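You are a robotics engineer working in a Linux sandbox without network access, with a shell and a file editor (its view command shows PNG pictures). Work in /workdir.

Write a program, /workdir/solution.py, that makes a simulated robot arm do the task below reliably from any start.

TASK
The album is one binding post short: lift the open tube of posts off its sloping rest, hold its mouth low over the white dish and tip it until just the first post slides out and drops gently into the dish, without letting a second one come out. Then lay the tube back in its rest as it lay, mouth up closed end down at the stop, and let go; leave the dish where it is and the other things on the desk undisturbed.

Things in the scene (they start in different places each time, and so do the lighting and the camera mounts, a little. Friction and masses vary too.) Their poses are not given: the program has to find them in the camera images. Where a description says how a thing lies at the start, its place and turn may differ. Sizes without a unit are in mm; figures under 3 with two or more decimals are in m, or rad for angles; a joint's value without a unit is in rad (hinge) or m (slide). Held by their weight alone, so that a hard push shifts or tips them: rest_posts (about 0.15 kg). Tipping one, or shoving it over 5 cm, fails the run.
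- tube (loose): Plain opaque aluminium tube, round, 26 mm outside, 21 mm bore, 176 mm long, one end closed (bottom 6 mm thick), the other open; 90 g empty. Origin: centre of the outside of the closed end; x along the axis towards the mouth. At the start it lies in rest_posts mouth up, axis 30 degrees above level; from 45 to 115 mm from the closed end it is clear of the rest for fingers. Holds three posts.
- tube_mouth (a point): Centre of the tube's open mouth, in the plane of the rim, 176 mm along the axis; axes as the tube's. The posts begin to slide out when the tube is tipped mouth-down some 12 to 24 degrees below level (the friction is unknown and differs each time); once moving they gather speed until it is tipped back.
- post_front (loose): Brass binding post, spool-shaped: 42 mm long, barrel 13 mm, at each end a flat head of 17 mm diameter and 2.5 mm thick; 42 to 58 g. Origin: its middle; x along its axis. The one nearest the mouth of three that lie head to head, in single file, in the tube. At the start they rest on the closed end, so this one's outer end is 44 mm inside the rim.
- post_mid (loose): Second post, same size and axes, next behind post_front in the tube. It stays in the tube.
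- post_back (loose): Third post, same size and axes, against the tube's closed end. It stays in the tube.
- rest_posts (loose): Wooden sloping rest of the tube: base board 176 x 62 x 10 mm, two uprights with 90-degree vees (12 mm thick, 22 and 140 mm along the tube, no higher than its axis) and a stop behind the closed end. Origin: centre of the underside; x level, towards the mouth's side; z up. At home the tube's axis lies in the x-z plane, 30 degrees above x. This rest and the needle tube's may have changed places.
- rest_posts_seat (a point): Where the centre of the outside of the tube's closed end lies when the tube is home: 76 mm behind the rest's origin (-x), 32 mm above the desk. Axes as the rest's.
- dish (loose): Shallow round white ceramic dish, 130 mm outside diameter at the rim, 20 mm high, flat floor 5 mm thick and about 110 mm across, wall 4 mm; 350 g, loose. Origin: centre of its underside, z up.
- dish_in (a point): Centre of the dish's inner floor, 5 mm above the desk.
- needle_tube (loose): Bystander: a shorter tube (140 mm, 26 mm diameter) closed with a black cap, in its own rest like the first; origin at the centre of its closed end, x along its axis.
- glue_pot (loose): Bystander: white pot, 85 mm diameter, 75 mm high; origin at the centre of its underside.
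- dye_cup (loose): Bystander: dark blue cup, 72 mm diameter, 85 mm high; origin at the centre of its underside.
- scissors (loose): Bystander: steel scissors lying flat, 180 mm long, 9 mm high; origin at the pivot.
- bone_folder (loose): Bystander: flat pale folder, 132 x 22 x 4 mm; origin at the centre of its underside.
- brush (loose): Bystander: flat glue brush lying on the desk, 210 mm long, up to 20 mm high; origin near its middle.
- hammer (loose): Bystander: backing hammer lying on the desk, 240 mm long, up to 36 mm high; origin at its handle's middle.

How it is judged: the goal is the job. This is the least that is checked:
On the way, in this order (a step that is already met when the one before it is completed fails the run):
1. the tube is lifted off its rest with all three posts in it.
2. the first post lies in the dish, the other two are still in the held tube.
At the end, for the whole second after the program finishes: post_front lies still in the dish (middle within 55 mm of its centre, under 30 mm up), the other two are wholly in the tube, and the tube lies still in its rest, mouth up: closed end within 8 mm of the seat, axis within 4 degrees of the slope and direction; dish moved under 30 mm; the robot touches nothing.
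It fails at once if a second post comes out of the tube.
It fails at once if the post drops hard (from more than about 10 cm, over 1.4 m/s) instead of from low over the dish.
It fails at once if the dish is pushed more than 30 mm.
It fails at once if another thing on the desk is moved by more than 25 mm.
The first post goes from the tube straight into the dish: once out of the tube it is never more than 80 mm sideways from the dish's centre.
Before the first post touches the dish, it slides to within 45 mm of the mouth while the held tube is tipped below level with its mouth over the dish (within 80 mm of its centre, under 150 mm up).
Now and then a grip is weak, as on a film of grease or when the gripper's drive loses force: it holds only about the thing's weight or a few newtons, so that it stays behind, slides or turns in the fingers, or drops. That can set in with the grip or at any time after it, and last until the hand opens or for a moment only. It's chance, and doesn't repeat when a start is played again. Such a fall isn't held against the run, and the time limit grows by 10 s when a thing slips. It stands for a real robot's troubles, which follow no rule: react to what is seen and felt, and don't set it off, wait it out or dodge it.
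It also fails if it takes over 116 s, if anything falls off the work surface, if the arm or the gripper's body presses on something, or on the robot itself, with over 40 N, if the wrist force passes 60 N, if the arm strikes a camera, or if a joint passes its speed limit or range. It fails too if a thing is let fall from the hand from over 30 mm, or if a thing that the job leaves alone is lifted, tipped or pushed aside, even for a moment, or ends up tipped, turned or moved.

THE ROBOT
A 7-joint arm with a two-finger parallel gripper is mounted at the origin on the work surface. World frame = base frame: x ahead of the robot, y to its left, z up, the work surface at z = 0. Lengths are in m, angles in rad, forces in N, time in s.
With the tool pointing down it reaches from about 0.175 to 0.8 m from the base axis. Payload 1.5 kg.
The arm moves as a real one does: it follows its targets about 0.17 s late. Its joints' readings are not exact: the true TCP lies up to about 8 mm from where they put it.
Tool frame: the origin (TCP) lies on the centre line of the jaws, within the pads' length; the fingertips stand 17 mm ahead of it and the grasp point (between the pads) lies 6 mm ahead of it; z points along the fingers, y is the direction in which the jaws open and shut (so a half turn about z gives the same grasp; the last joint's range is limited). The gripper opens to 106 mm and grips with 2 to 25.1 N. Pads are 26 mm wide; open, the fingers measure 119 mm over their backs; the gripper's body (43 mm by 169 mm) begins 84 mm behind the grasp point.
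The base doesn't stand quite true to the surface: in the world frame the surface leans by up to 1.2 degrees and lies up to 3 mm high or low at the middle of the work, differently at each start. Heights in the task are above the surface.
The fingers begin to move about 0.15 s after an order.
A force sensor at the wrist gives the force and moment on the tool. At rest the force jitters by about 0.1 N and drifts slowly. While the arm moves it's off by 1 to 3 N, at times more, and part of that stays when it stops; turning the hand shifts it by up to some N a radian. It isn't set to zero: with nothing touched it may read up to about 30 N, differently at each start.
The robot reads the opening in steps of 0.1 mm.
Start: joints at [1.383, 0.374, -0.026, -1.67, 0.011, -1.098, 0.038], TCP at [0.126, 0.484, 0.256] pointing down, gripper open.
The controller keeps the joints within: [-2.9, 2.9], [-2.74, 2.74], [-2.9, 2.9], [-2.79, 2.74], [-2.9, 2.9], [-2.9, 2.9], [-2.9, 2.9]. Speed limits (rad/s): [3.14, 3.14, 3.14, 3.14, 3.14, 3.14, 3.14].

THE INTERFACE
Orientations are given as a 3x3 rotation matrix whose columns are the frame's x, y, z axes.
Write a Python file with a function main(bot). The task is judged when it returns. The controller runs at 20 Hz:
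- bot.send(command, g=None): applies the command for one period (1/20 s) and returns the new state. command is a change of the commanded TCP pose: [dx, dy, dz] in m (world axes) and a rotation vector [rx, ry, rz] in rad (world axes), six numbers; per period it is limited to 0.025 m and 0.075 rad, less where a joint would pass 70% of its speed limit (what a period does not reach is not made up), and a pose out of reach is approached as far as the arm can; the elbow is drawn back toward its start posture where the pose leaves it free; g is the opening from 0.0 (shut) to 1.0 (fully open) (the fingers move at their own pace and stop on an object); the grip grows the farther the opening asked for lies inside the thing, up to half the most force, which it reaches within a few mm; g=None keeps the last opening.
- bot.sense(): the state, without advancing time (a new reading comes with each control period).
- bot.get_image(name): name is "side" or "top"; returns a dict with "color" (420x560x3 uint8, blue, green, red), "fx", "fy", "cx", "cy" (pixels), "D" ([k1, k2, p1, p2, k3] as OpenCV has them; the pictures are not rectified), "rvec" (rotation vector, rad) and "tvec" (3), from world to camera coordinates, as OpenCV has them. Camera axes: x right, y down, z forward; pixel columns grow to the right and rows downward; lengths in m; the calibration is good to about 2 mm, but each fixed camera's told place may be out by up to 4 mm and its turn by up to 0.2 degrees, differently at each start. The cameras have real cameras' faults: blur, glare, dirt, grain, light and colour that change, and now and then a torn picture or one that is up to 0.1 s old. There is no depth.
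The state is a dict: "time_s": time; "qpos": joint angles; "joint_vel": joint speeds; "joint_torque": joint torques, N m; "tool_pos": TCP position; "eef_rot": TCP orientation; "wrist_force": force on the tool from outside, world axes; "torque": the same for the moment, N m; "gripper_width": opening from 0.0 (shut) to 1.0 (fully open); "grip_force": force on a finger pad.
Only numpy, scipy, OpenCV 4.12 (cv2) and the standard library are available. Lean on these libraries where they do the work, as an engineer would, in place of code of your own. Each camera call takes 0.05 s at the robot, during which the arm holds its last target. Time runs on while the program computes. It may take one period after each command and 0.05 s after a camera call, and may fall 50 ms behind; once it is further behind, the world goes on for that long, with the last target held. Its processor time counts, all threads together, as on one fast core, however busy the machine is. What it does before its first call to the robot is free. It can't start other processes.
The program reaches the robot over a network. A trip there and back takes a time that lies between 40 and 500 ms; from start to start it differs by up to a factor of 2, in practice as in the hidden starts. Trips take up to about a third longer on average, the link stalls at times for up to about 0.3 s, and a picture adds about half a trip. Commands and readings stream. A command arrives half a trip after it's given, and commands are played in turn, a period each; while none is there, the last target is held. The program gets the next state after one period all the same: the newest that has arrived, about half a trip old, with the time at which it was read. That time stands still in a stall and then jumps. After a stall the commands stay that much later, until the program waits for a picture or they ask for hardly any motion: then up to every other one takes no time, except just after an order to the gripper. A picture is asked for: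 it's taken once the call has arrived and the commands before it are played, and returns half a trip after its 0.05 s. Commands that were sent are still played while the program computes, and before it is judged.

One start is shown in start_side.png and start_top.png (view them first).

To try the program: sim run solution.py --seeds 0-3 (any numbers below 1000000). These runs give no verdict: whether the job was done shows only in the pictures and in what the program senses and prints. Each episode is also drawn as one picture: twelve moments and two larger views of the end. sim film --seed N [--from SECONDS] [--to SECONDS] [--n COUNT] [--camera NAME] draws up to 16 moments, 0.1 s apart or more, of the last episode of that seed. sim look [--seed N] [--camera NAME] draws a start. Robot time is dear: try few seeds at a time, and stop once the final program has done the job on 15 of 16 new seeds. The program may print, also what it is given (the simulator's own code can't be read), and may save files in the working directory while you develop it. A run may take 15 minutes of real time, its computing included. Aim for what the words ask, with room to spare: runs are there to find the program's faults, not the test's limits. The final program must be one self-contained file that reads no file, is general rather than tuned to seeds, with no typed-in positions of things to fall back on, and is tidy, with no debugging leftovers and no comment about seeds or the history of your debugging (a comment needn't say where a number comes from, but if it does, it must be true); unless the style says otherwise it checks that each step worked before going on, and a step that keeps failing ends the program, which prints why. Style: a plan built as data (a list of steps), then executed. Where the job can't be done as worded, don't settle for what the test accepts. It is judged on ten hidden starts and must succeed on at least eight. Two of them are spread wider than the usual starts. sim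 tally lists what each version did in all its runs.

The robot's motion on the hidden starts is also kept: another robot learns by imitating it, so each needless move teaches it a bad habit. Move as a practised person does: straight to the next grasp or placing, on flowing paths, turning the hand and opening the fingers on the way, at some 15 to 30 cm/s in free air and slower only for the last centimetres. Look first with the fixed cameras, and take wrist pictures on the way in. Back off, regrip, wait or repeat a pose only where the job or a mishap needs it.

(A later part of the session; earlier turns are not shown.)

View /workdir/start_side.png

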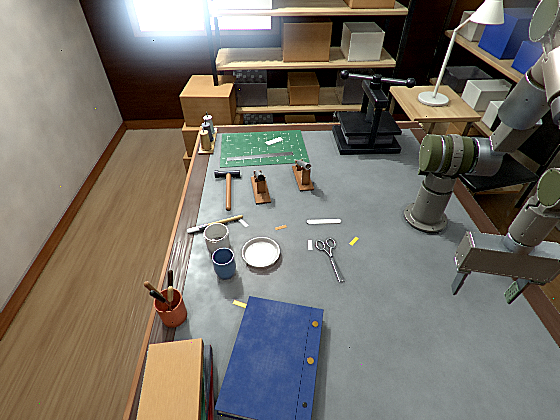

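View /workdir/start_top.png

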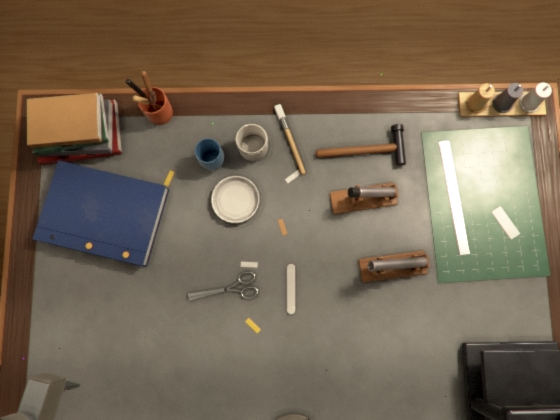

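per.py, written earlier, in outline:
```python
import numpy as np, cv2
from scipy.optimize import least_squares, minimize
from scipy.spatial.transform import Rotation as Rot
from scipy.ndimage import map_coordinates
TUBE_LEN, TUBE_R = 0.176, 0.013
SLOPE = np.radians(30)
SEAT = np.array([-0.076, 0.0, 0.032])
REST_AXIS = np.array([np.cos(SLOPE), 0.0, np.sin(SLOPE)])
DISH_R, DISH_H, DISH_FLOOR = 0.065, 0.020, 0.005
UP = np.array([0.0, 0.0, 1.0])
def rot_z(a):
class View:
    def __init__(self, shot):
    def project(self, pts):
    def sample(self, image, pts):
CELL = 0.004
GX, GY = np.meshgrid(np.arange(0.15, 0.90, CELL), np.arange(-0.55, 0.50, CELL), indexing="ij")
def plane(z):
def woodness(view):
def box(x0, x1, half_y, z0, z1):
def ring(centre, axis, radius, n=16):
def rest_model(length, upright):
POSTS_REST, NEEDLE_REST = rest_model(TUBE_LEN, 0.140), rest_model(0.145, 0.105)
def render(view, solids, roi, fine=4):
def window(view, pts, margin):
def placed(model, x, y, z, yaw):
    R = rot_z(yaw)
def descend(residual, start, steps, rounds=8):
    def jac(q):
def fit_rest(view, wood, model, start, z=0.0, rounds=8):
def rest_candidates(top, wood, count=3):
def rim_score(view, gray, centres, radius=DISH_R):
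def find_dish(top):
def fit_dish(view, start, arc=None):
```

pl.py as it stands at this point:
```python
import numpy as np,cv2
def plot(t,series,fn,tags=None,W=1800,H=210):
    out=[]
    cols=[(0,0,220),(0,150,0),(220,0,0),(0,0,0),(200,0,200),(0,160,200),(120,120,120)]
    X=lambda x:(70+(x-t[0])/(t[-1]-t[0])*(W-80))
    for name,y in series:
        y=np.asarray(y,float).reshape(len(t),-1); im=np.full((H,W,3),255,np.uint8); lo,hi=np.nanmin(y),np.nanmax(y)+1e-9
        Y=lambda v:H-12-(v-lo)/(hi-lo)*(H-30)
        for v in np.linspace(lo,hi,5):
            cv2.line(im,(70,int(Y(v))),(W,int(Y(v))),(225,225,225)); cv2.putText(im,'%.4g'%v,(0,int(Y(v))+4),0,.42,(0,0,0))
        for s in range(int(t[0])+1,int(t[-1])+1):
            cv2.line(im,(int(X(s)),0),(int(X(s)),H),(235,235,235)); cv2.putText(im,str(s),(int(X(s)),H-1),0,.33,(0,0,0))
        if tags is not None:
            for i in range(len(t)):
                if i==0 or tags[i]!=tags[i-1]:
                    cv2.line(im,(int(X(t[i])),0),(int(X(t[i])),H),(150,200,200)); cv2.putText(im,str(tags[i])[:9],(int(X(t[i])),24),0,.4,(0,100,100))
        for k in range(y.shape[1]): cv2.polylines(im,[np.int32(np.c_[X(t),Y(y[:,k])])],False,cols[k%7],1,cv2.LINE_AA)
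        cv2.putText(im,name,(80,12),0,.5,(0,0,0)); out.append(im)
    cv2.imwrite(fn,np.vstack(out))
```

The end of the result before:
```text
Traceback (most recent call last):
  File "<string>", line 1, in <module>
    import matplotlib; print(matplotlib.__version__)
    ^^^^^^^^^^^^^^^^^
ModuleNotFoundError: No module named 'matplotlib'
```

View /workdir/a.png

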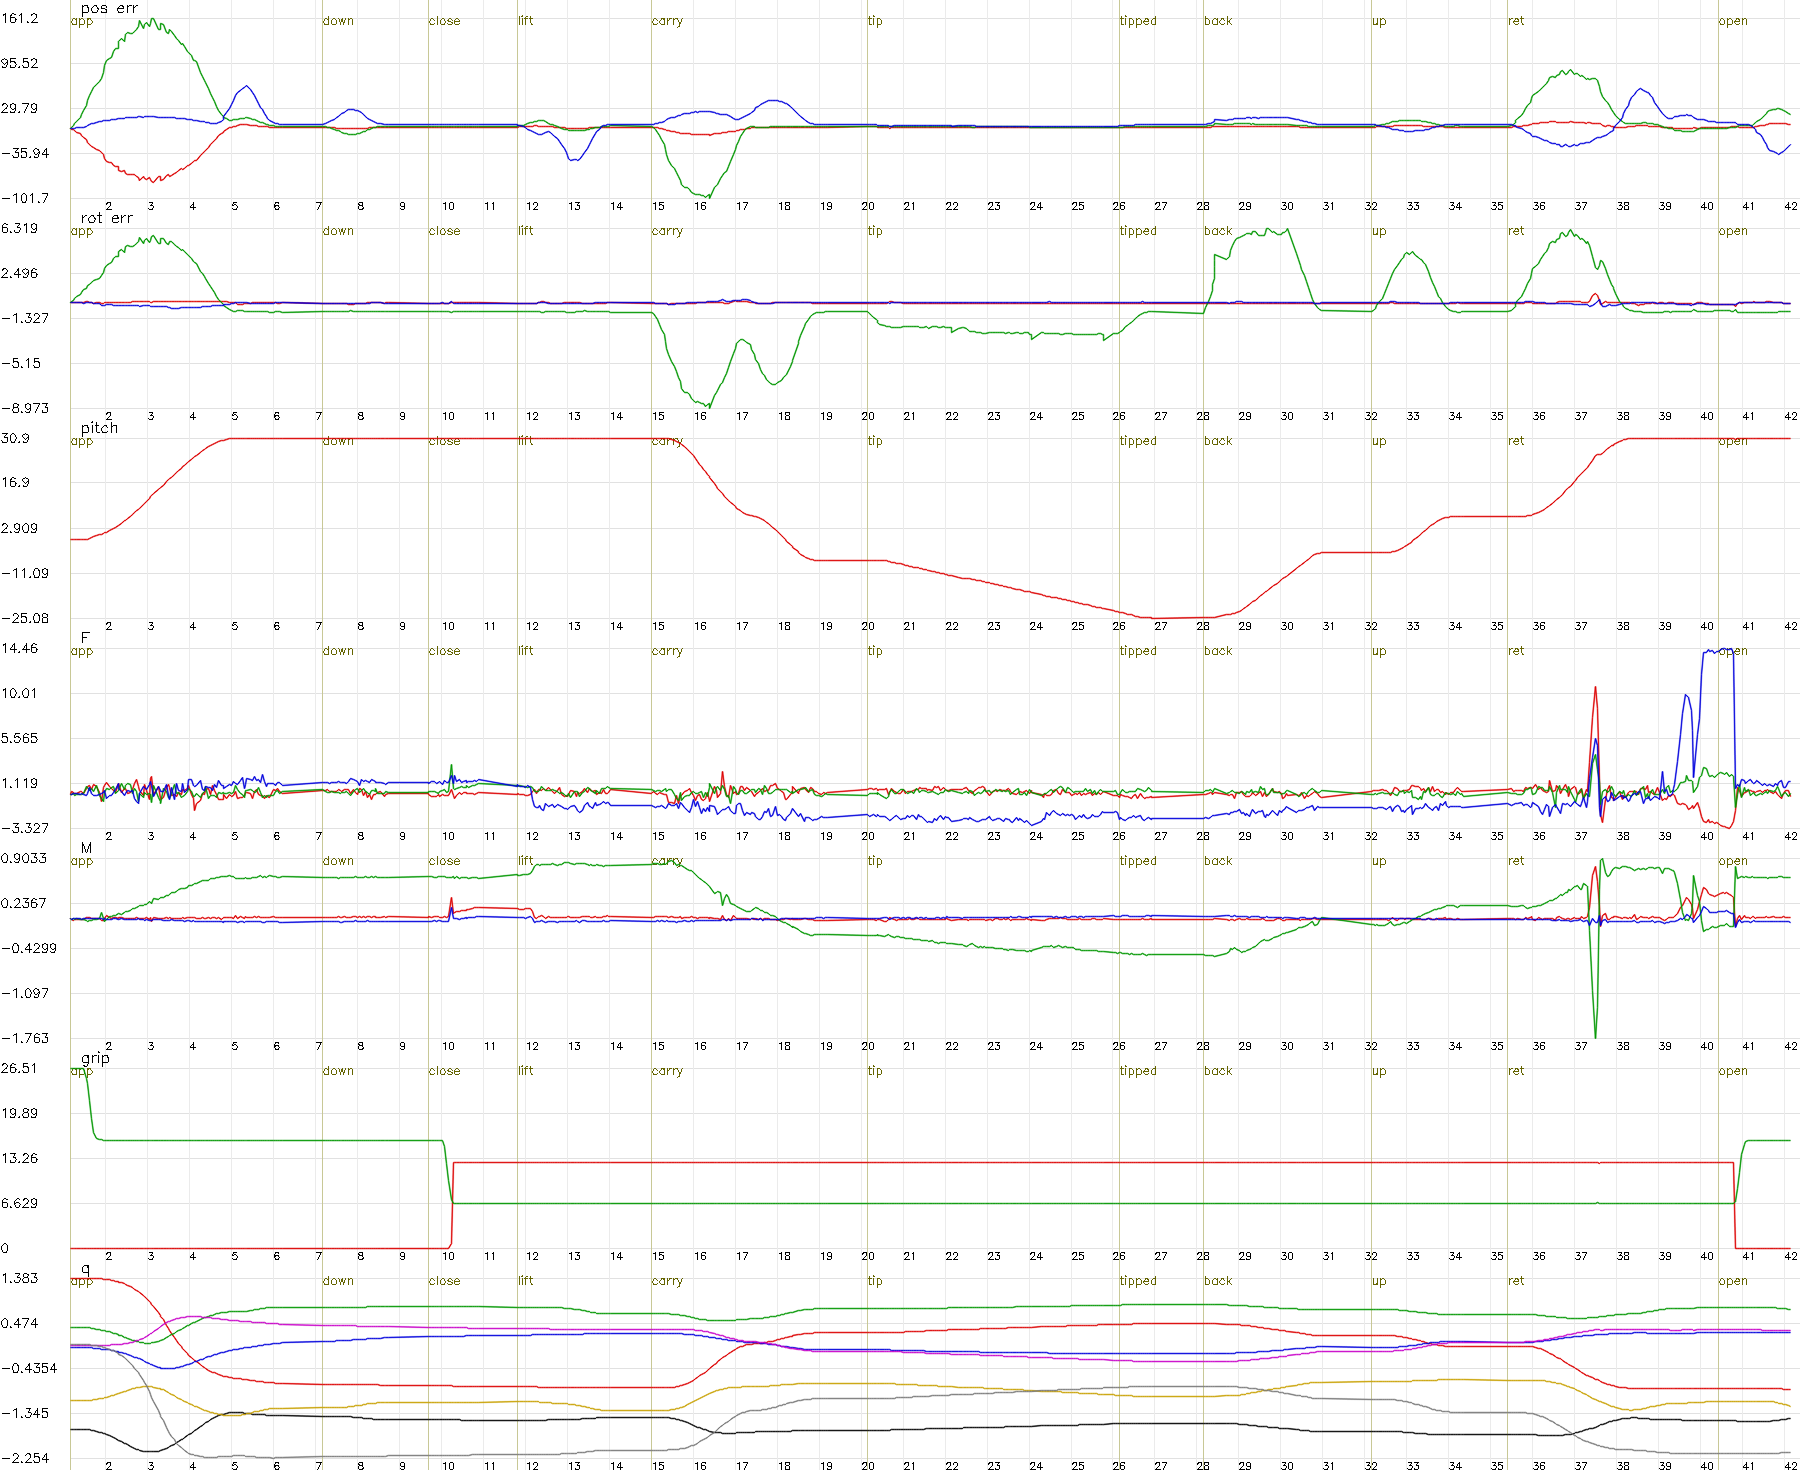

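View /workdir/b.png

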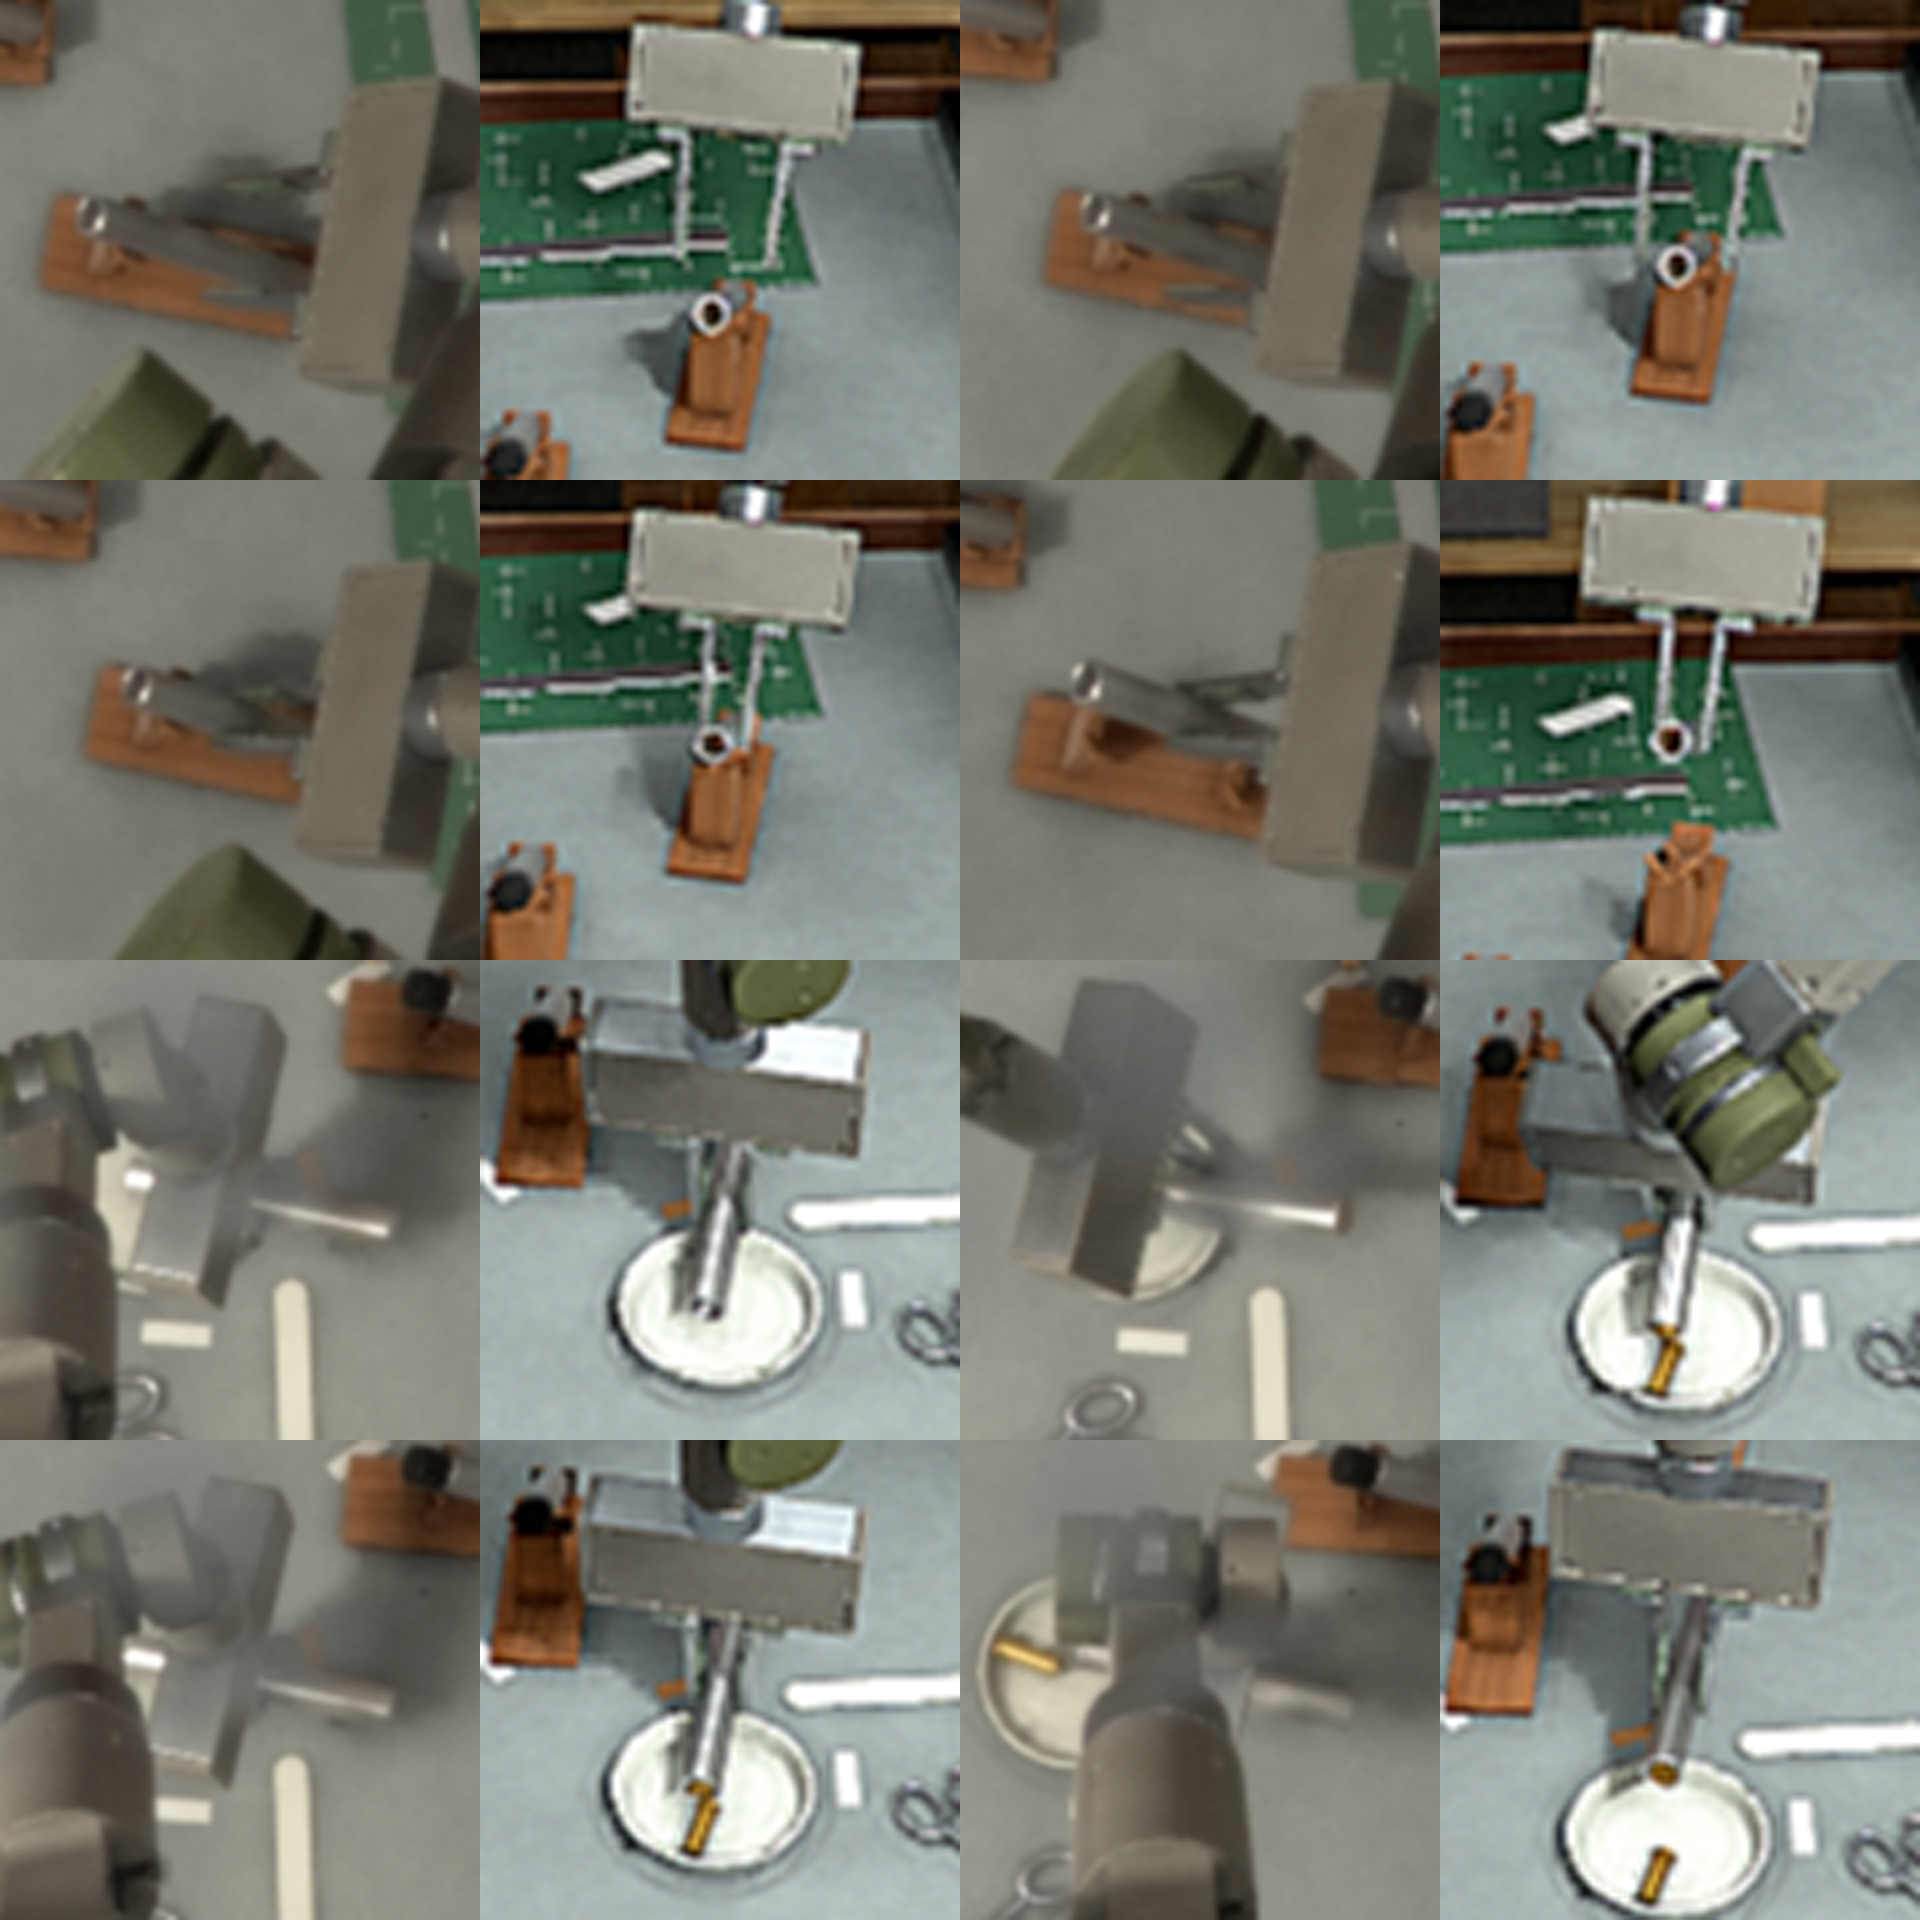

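```bash
cd /workdir; cat > t3.py <<'E'
from per import *; from pl import plot
import pickle,sys
np.set_printoptions(precision=4,suppress=True,linewidth=200)
d=pickle.load(open(sys.argv[1],'rb')); L=[l for l in d['log'] if 18.5<l['time_s']<35]; g=lambda k:np.array([l[k] for l in L])
t=g('time_s'); R=g('eef_rot'); Rz=rot_z(d['P'][2])
F=g('wrist_force')@Rz;M=g('torque')@Rz; th=np.arcsin(R[:,2,0])
k=t<22.5
A=np.c_[np.ones(len(t)),np.sin(th)]; c=np.linalg.lstsq(A[k],M[k,1],rcond=None)[0]; print(c)
Ft=np.einsum('nij,ni->nj',R,g('wrist_force')); Mt=np.einsum('nij,ni->nj',R,g('torque'))
plot(t,[('pitch',np.degrees(th)),('F',F-F[0]),('My res',M[:,1]-A@c),('Mxz',(M-M[0])[:,[0,2]]),('pos err',(g('tool_pos')-g('p'))*1e3),('jt',(g('joint_torque')-g('joint_torque')[0])[:,4:])],'a.png',g('tag'),H=250)
for tag,a,b,s in d['ims']: print(tag,s['tool_pos'],s['wrist_force'],s['torque'],s['gripper_width']*106)
for i,l in enumerate(d['log']):
    if i+1<len(d['log']) and d['log'][i+1]['tag']!=l['tag']: print(l['tag'],(l['tool_pos']-l['p'])*1e3,np.degrees(Rot.from_matrix(l['eef_rot']@l['R'].T).as_rotvec()))
E
python3 t3.py data/e_4574.pkl; sim film --seed 0 --from 23 --to 24.5 --n 16
```

View /workdir/a.png

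```text
[-0.3451  1.5869]
start [0.1242 0.4808 0.2495] [  4.6887   9.128  -15.8101] [ 0.2458 -0.2937 -0.0953] 106.0580109454614
pre [ 0.4997 -0.2738  0.1227] [  4.714    9.4136 -14.674 ] [-0.3444 -0.1286 -0.1498] 63.609001698433666
at [ 0.5041 -0.2543  0.0881] [  4.7046   9.0086 -14.6531] [-0.3551 -0.1317 -0.1433] 63.609001698433666
closed [ 0.5041 -0.2544  0.0881] [  4.0884   9.2762 -14.9256] [-0.3586  0.0158 -0.0804] 25.933893187393842
lift [ 0.5041 -0.2544  0.1882] [  4.5306   9.3009 -17.0481] [-0.5476 -0.0805 -0.137 ] 25.933893187393842
dish [0.541  0.0668 0.0539] [  4.8426   9.5612 -17.8833] [ 0.4885 -0.3488 -0.0902] 25.933893187393842
tipped [0.5429 0.076  0.0788] [  4.5105   9.0791 -18.1503] [ 0.762  -0.4086 -0.0632] 25.933893187393842
back [0.5407 0.0658 0.0501] [  4.8569   9.4468 -17.3345] [ 0.3386 -0.3184 -0.0866] 25.933893187393842
up [0.5359 0.0452 0.0733] [  4.8525   9.513  -16.8664] [ 0.0579 -0.2513 -0.1111] 25.933893187393842
app [1.7047 3.3054 5.3917] [ 0.8165 -0.1866 -0.0315]
down [1.6348 2.9672 5.627 ] [ 0.7857 -0.201  -0.0637]
close [1.5547 3.0818 5.8632] [ 0.7793 -0.2012 -0.0539]
lift [1.7985 3.5542 5.2985] [ 0.8121 -0.2006 -0.026 ]
carry [2.0234 2.726  6.2088] [ 0.7568 -0.2909 -0.0434]
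tip [1.4734 1.7474 3.3904] [ 2.6033 -0.6648  0.0138]
tipped [1.8163 2.5935 6.0645] [ 0.7289 -0.2709 -0.0107]
back [1.7162 2.6723 6.125 ] [ 0.6424 -0.2144 -0.0333]
up [1.351  2.8109 5.8151] [ 0.7731 -0.2379 -0.0484]
ret [1.8614 0.5438 9.3345] [ 0.6742 -0.3279 -0.207 ]
picture: /workdir/pics/part_0_0.png
```

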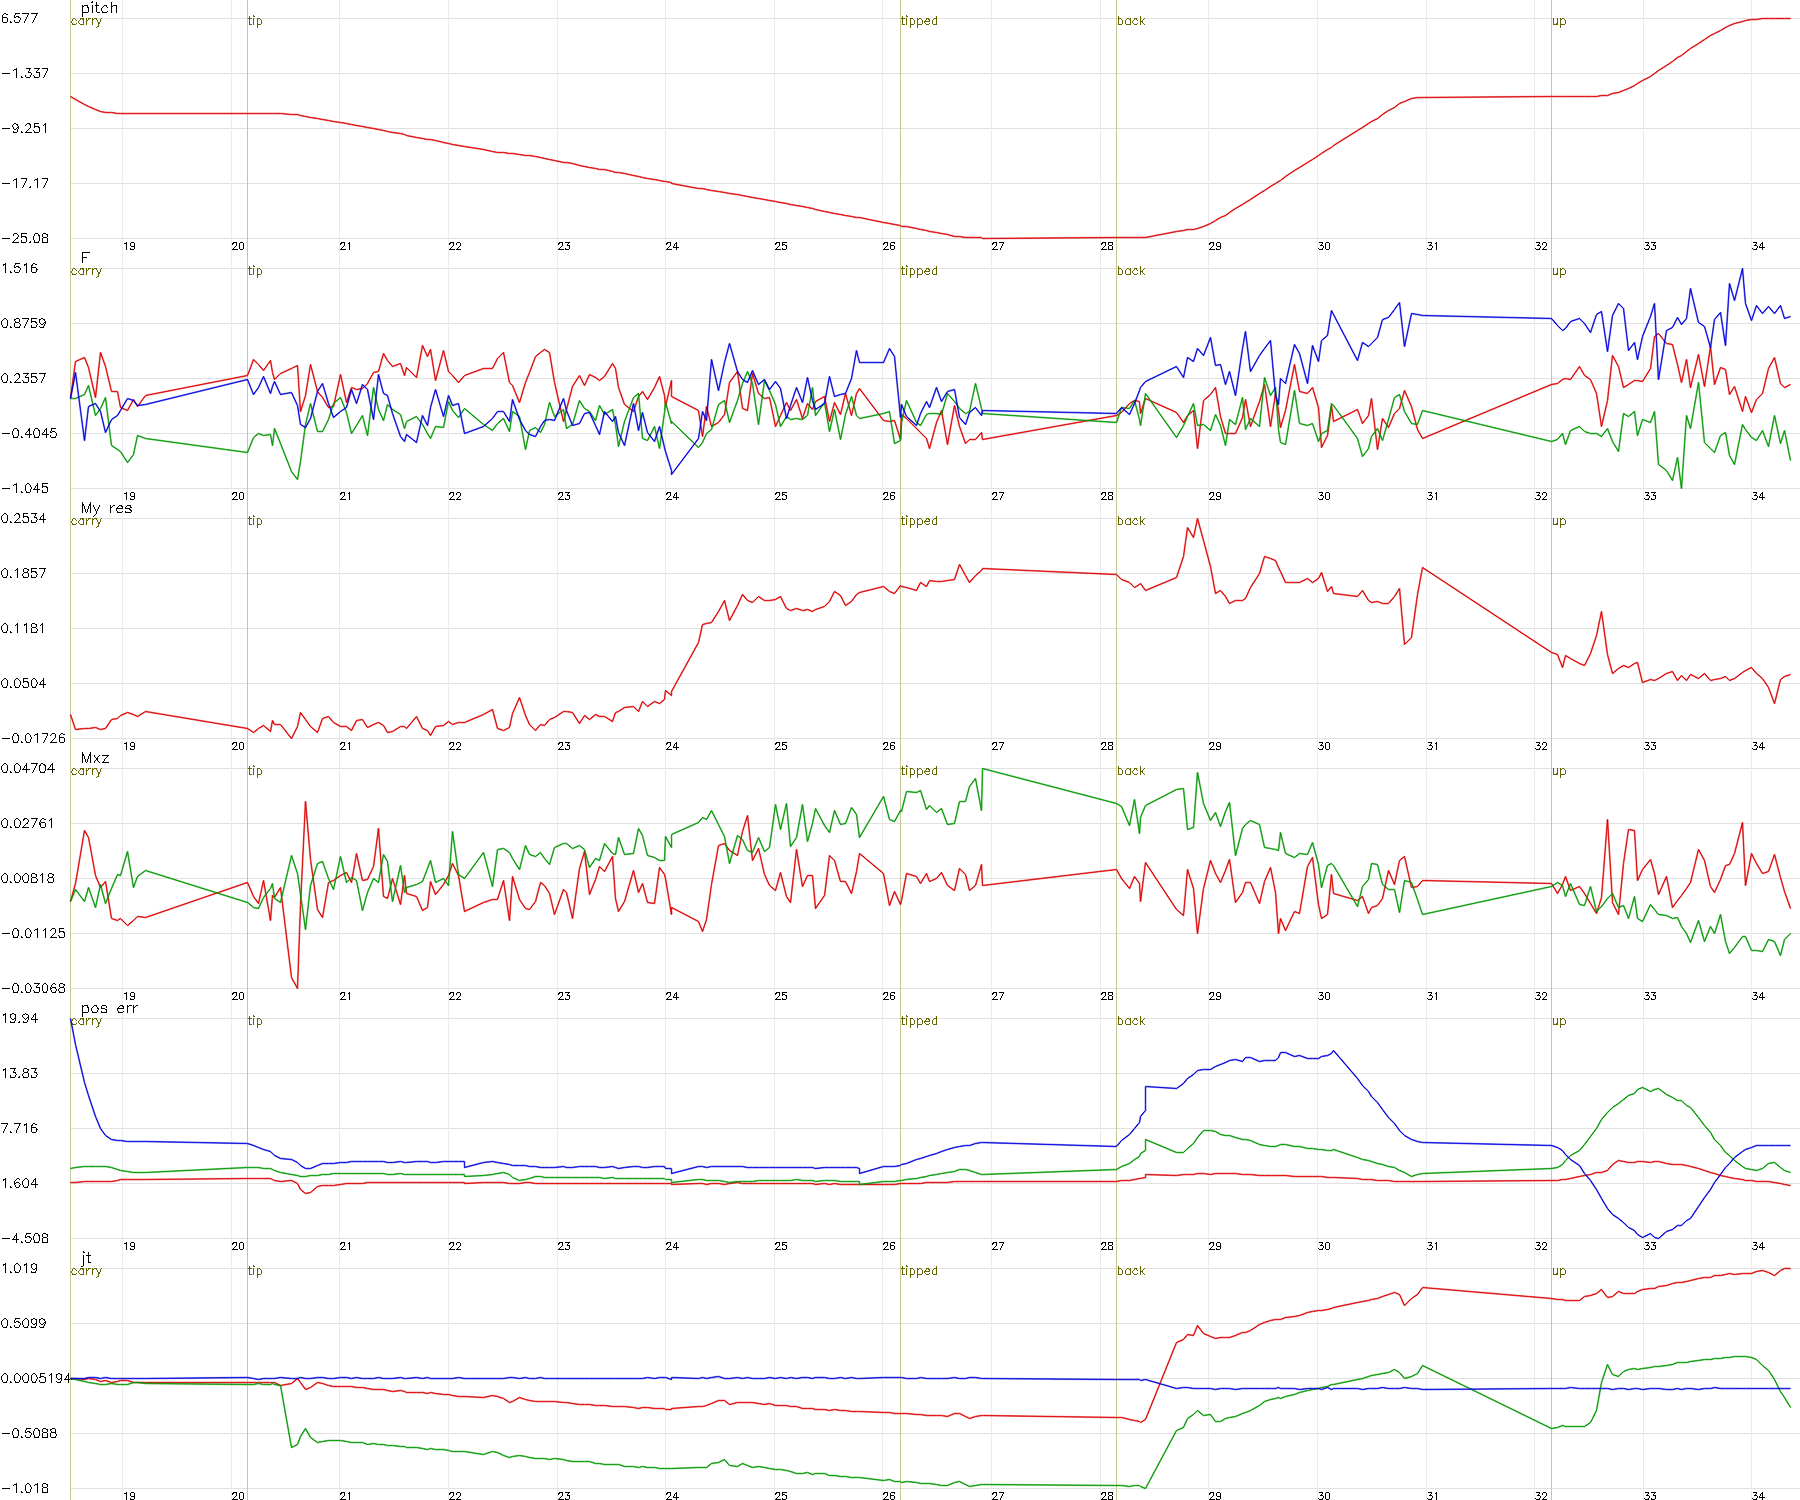

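```bash
cd /workdir; cat >> per.py <<'E'

def box_edges(view, lo, hi, R, p):
    """Edges of a box that face the camera, as pairs of world points."""
    eye = R.T @ (view.eye - p)
    faces = {(k, s) for k in range(3) for s in (0, 1) if (eye[k] > hi[k] if s else eye[k] < lo[k])}
    edges = []
    for k in range(3):
        i, j = (k + 1) % 3, (k + 2) % 3
        for si in (0, 1):
            for sj in (0, 1):
                if (i, si) in faces or (j, sj) in faces:
                    e = np.array([lo, hi], float)
                    e[:, i], e[:, j] = (lo, hi)[si][i], (lo, hi)[sj][j]
                    edges.append(e @ R.T + p)
    return np.array(edges)

def gradients(view):
    g = np.sqrt(cv2.GaussianBlur(view.img, (0, 0), 0.6) + 8)
    return cv2.Sobel(g, -1, 1, 0, scale=1 / 8), cv2.Sobel(g, -1, 0, 1, scale=1 / 8)

def split(edges, length=0.02):
    out=[]
    for a,b in edges:
        n=max(1,round(np.linalg.norm(b-a)/length)); u=np.linspace(0,1,n+1)[:,None]; q=a+u*(b-a)
        out+=list(zip(q[:-1],q[1:]))
    return np.array(out)

def edge_score(grad, ends):
    """ends: (..., pieces, 2, 2) pixel end points. Mean saturated contrast across the pieces."""
    d = ends[..., 1, :] - ends[..., 0, :]
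    size=np.linalg.norm(d, axis=-1)+1e-6
    d = d / size[...,None]
    u = np.linspace(0.1, 0.9, 5)[:, None]
    uv = (ends[..., :1, :] * (1 - u) + ends[..., 1:, :] * u).astype(np.float32)
    flat=uv.reshape(-1,uv.shape[-3]*5,2)
    gx, gy = (cv2.remap(g, flat, None, cv2.INTER_CUBIC).reshape(*uv.shape[:-1], 3).mean(-2) for g in grad)
    across = np.linalg.norm(gx * d[..., 1:] - gy * d[..., :1], axis=-1)
    along = np.linalg.norm(gx * d[..., :1] + gy * d[..., 1:], axis=-1)
    c=np.maximum(across-along,0)
    return (size*c / (c + 0.5)).sum(-1)/size.sum(-1)

def shift_fit(view, grad, edges, reach=5):
    ends = view.project(split(edges))
    best=np.zeros(2)
    for r, step in ((reach, 0.5), (0.5, 0.1)):
        k = np.arange(-r, r + step/2, step)
        shifts = best+np.stack(np.meshgrid(k, k), -1).reshape(-1, 2)
        s = edge_score(grad, ends + shifts[:, None, None, :])
        best = shifts[s.argmax()]
        if step==0.5: rival=s[np.linalg.norm(shifts-best,axis=1)>2].max(); m=s.reshape(len(k),-1)
    return best, s.max(), rival, m
E
cat > t4.py <<'E'
from per import *
import pickle,sys
np.set_printoptions(precision=3,suppress=True,linewidth=200)
d=pickle.load(open(sys.argv[1],'rb'))
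V=[(tag,View(im),s) for tag,a,b,s in d['ims'][1:] for im in(a,b)]; G=[gradients(v) for _,v,_ in V]
for L in np.arange(0.055,0.085,0.003):
    print(L,np.mean([shift_fit(v,g,box_edges(v,(-.0215,-.0845,-.078-L),(.0215,.0845,-.078),s['eef_rot'],s['tool_pos']))[1] for (t,v,s),g in zip(V,G)]))
L=float(sys.argv[2]); T=[]
for (t,v,s),g in zip(V,G):
    E=box_edges(v,(-.0215,-.0845,-.078-L),(.0215,.0845,-.078),s['eef_rot'],s['tool_pos']); b,sc,rv,m=shift_fit(v,g,E); print(t,b,round(sc,2),round(rv,2))
    c=v.project(E.mean((0,1))).round(); im=cv2.resize(cv2.getRectSubPix(v.img,(81,81),tuple(c)),None,fx=6,fy=6,interpolation=cv2.INTER_CUBIC).clip(0,255).astype(np.uint8)
    for e in v.project(E): q=((e+b-c+40.5)*6-.5).round().astype(int); cv2.line(im,tuple(q[0]),tuple(q[1]),(0,0,255))
    im[-105:,:105]=cv2.resize(m/m.max()*255,(105,105))[...,None]; T.append(im)
cv2.imwrite('a.png',np.vstack([np.hstack(T[i:i+4]) for i in range(0,16,4)]))
E
python3 t4.py data/e_4574.pkl 0.067
```

View /workdir/a.png

```text
0.055 0.4492695040525978
0.058 0.47359431359592685
0.061000000000000006 0.5113800364148414
0.064 0.5608069331513654
0.067 0.5869610326258192
0.07 0.5894883436519018
0.07300000000000001 0.5702952715280141
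0.07600000000000001 0.5346966604464596
0.07900000000000001 0.5189138665716042
0.08200000000000002 0.5070035450979333
0.08500000000000002 0.4859857692951741
pre [4.7 0.1] 0.45 0.37
pre [ 1.2 -2. ] 0.83 0.62
at [4.5 0.1] 0.5 0.43
at [ 1.4 -1.8] 0.82 0.66
closed [ 4.5 -0. ] 0.49 0.42
closed [ 1.1 -2.1] 0.82 0.64
lift [ 5.  -0.2] 0.48 0.39
lift [ 1.4 -2. ] 0.83 0.63
dish [ 1.2 -4.3] 0.45 0.42
dish [-0.  -2.4] 0.69 0.55
tipped [-0.7 -3.5] 0.45 0.35
tipped [ 0.2 -1.5] 0.52 0.46
back [ 0.7 -2.7] 0.41 0.4
back [-0.3 -2.6] 0.7 0.59
up [1.  4.3] 0.28 0.28
up [-0.3 -2.7] 0.67 0.56
```

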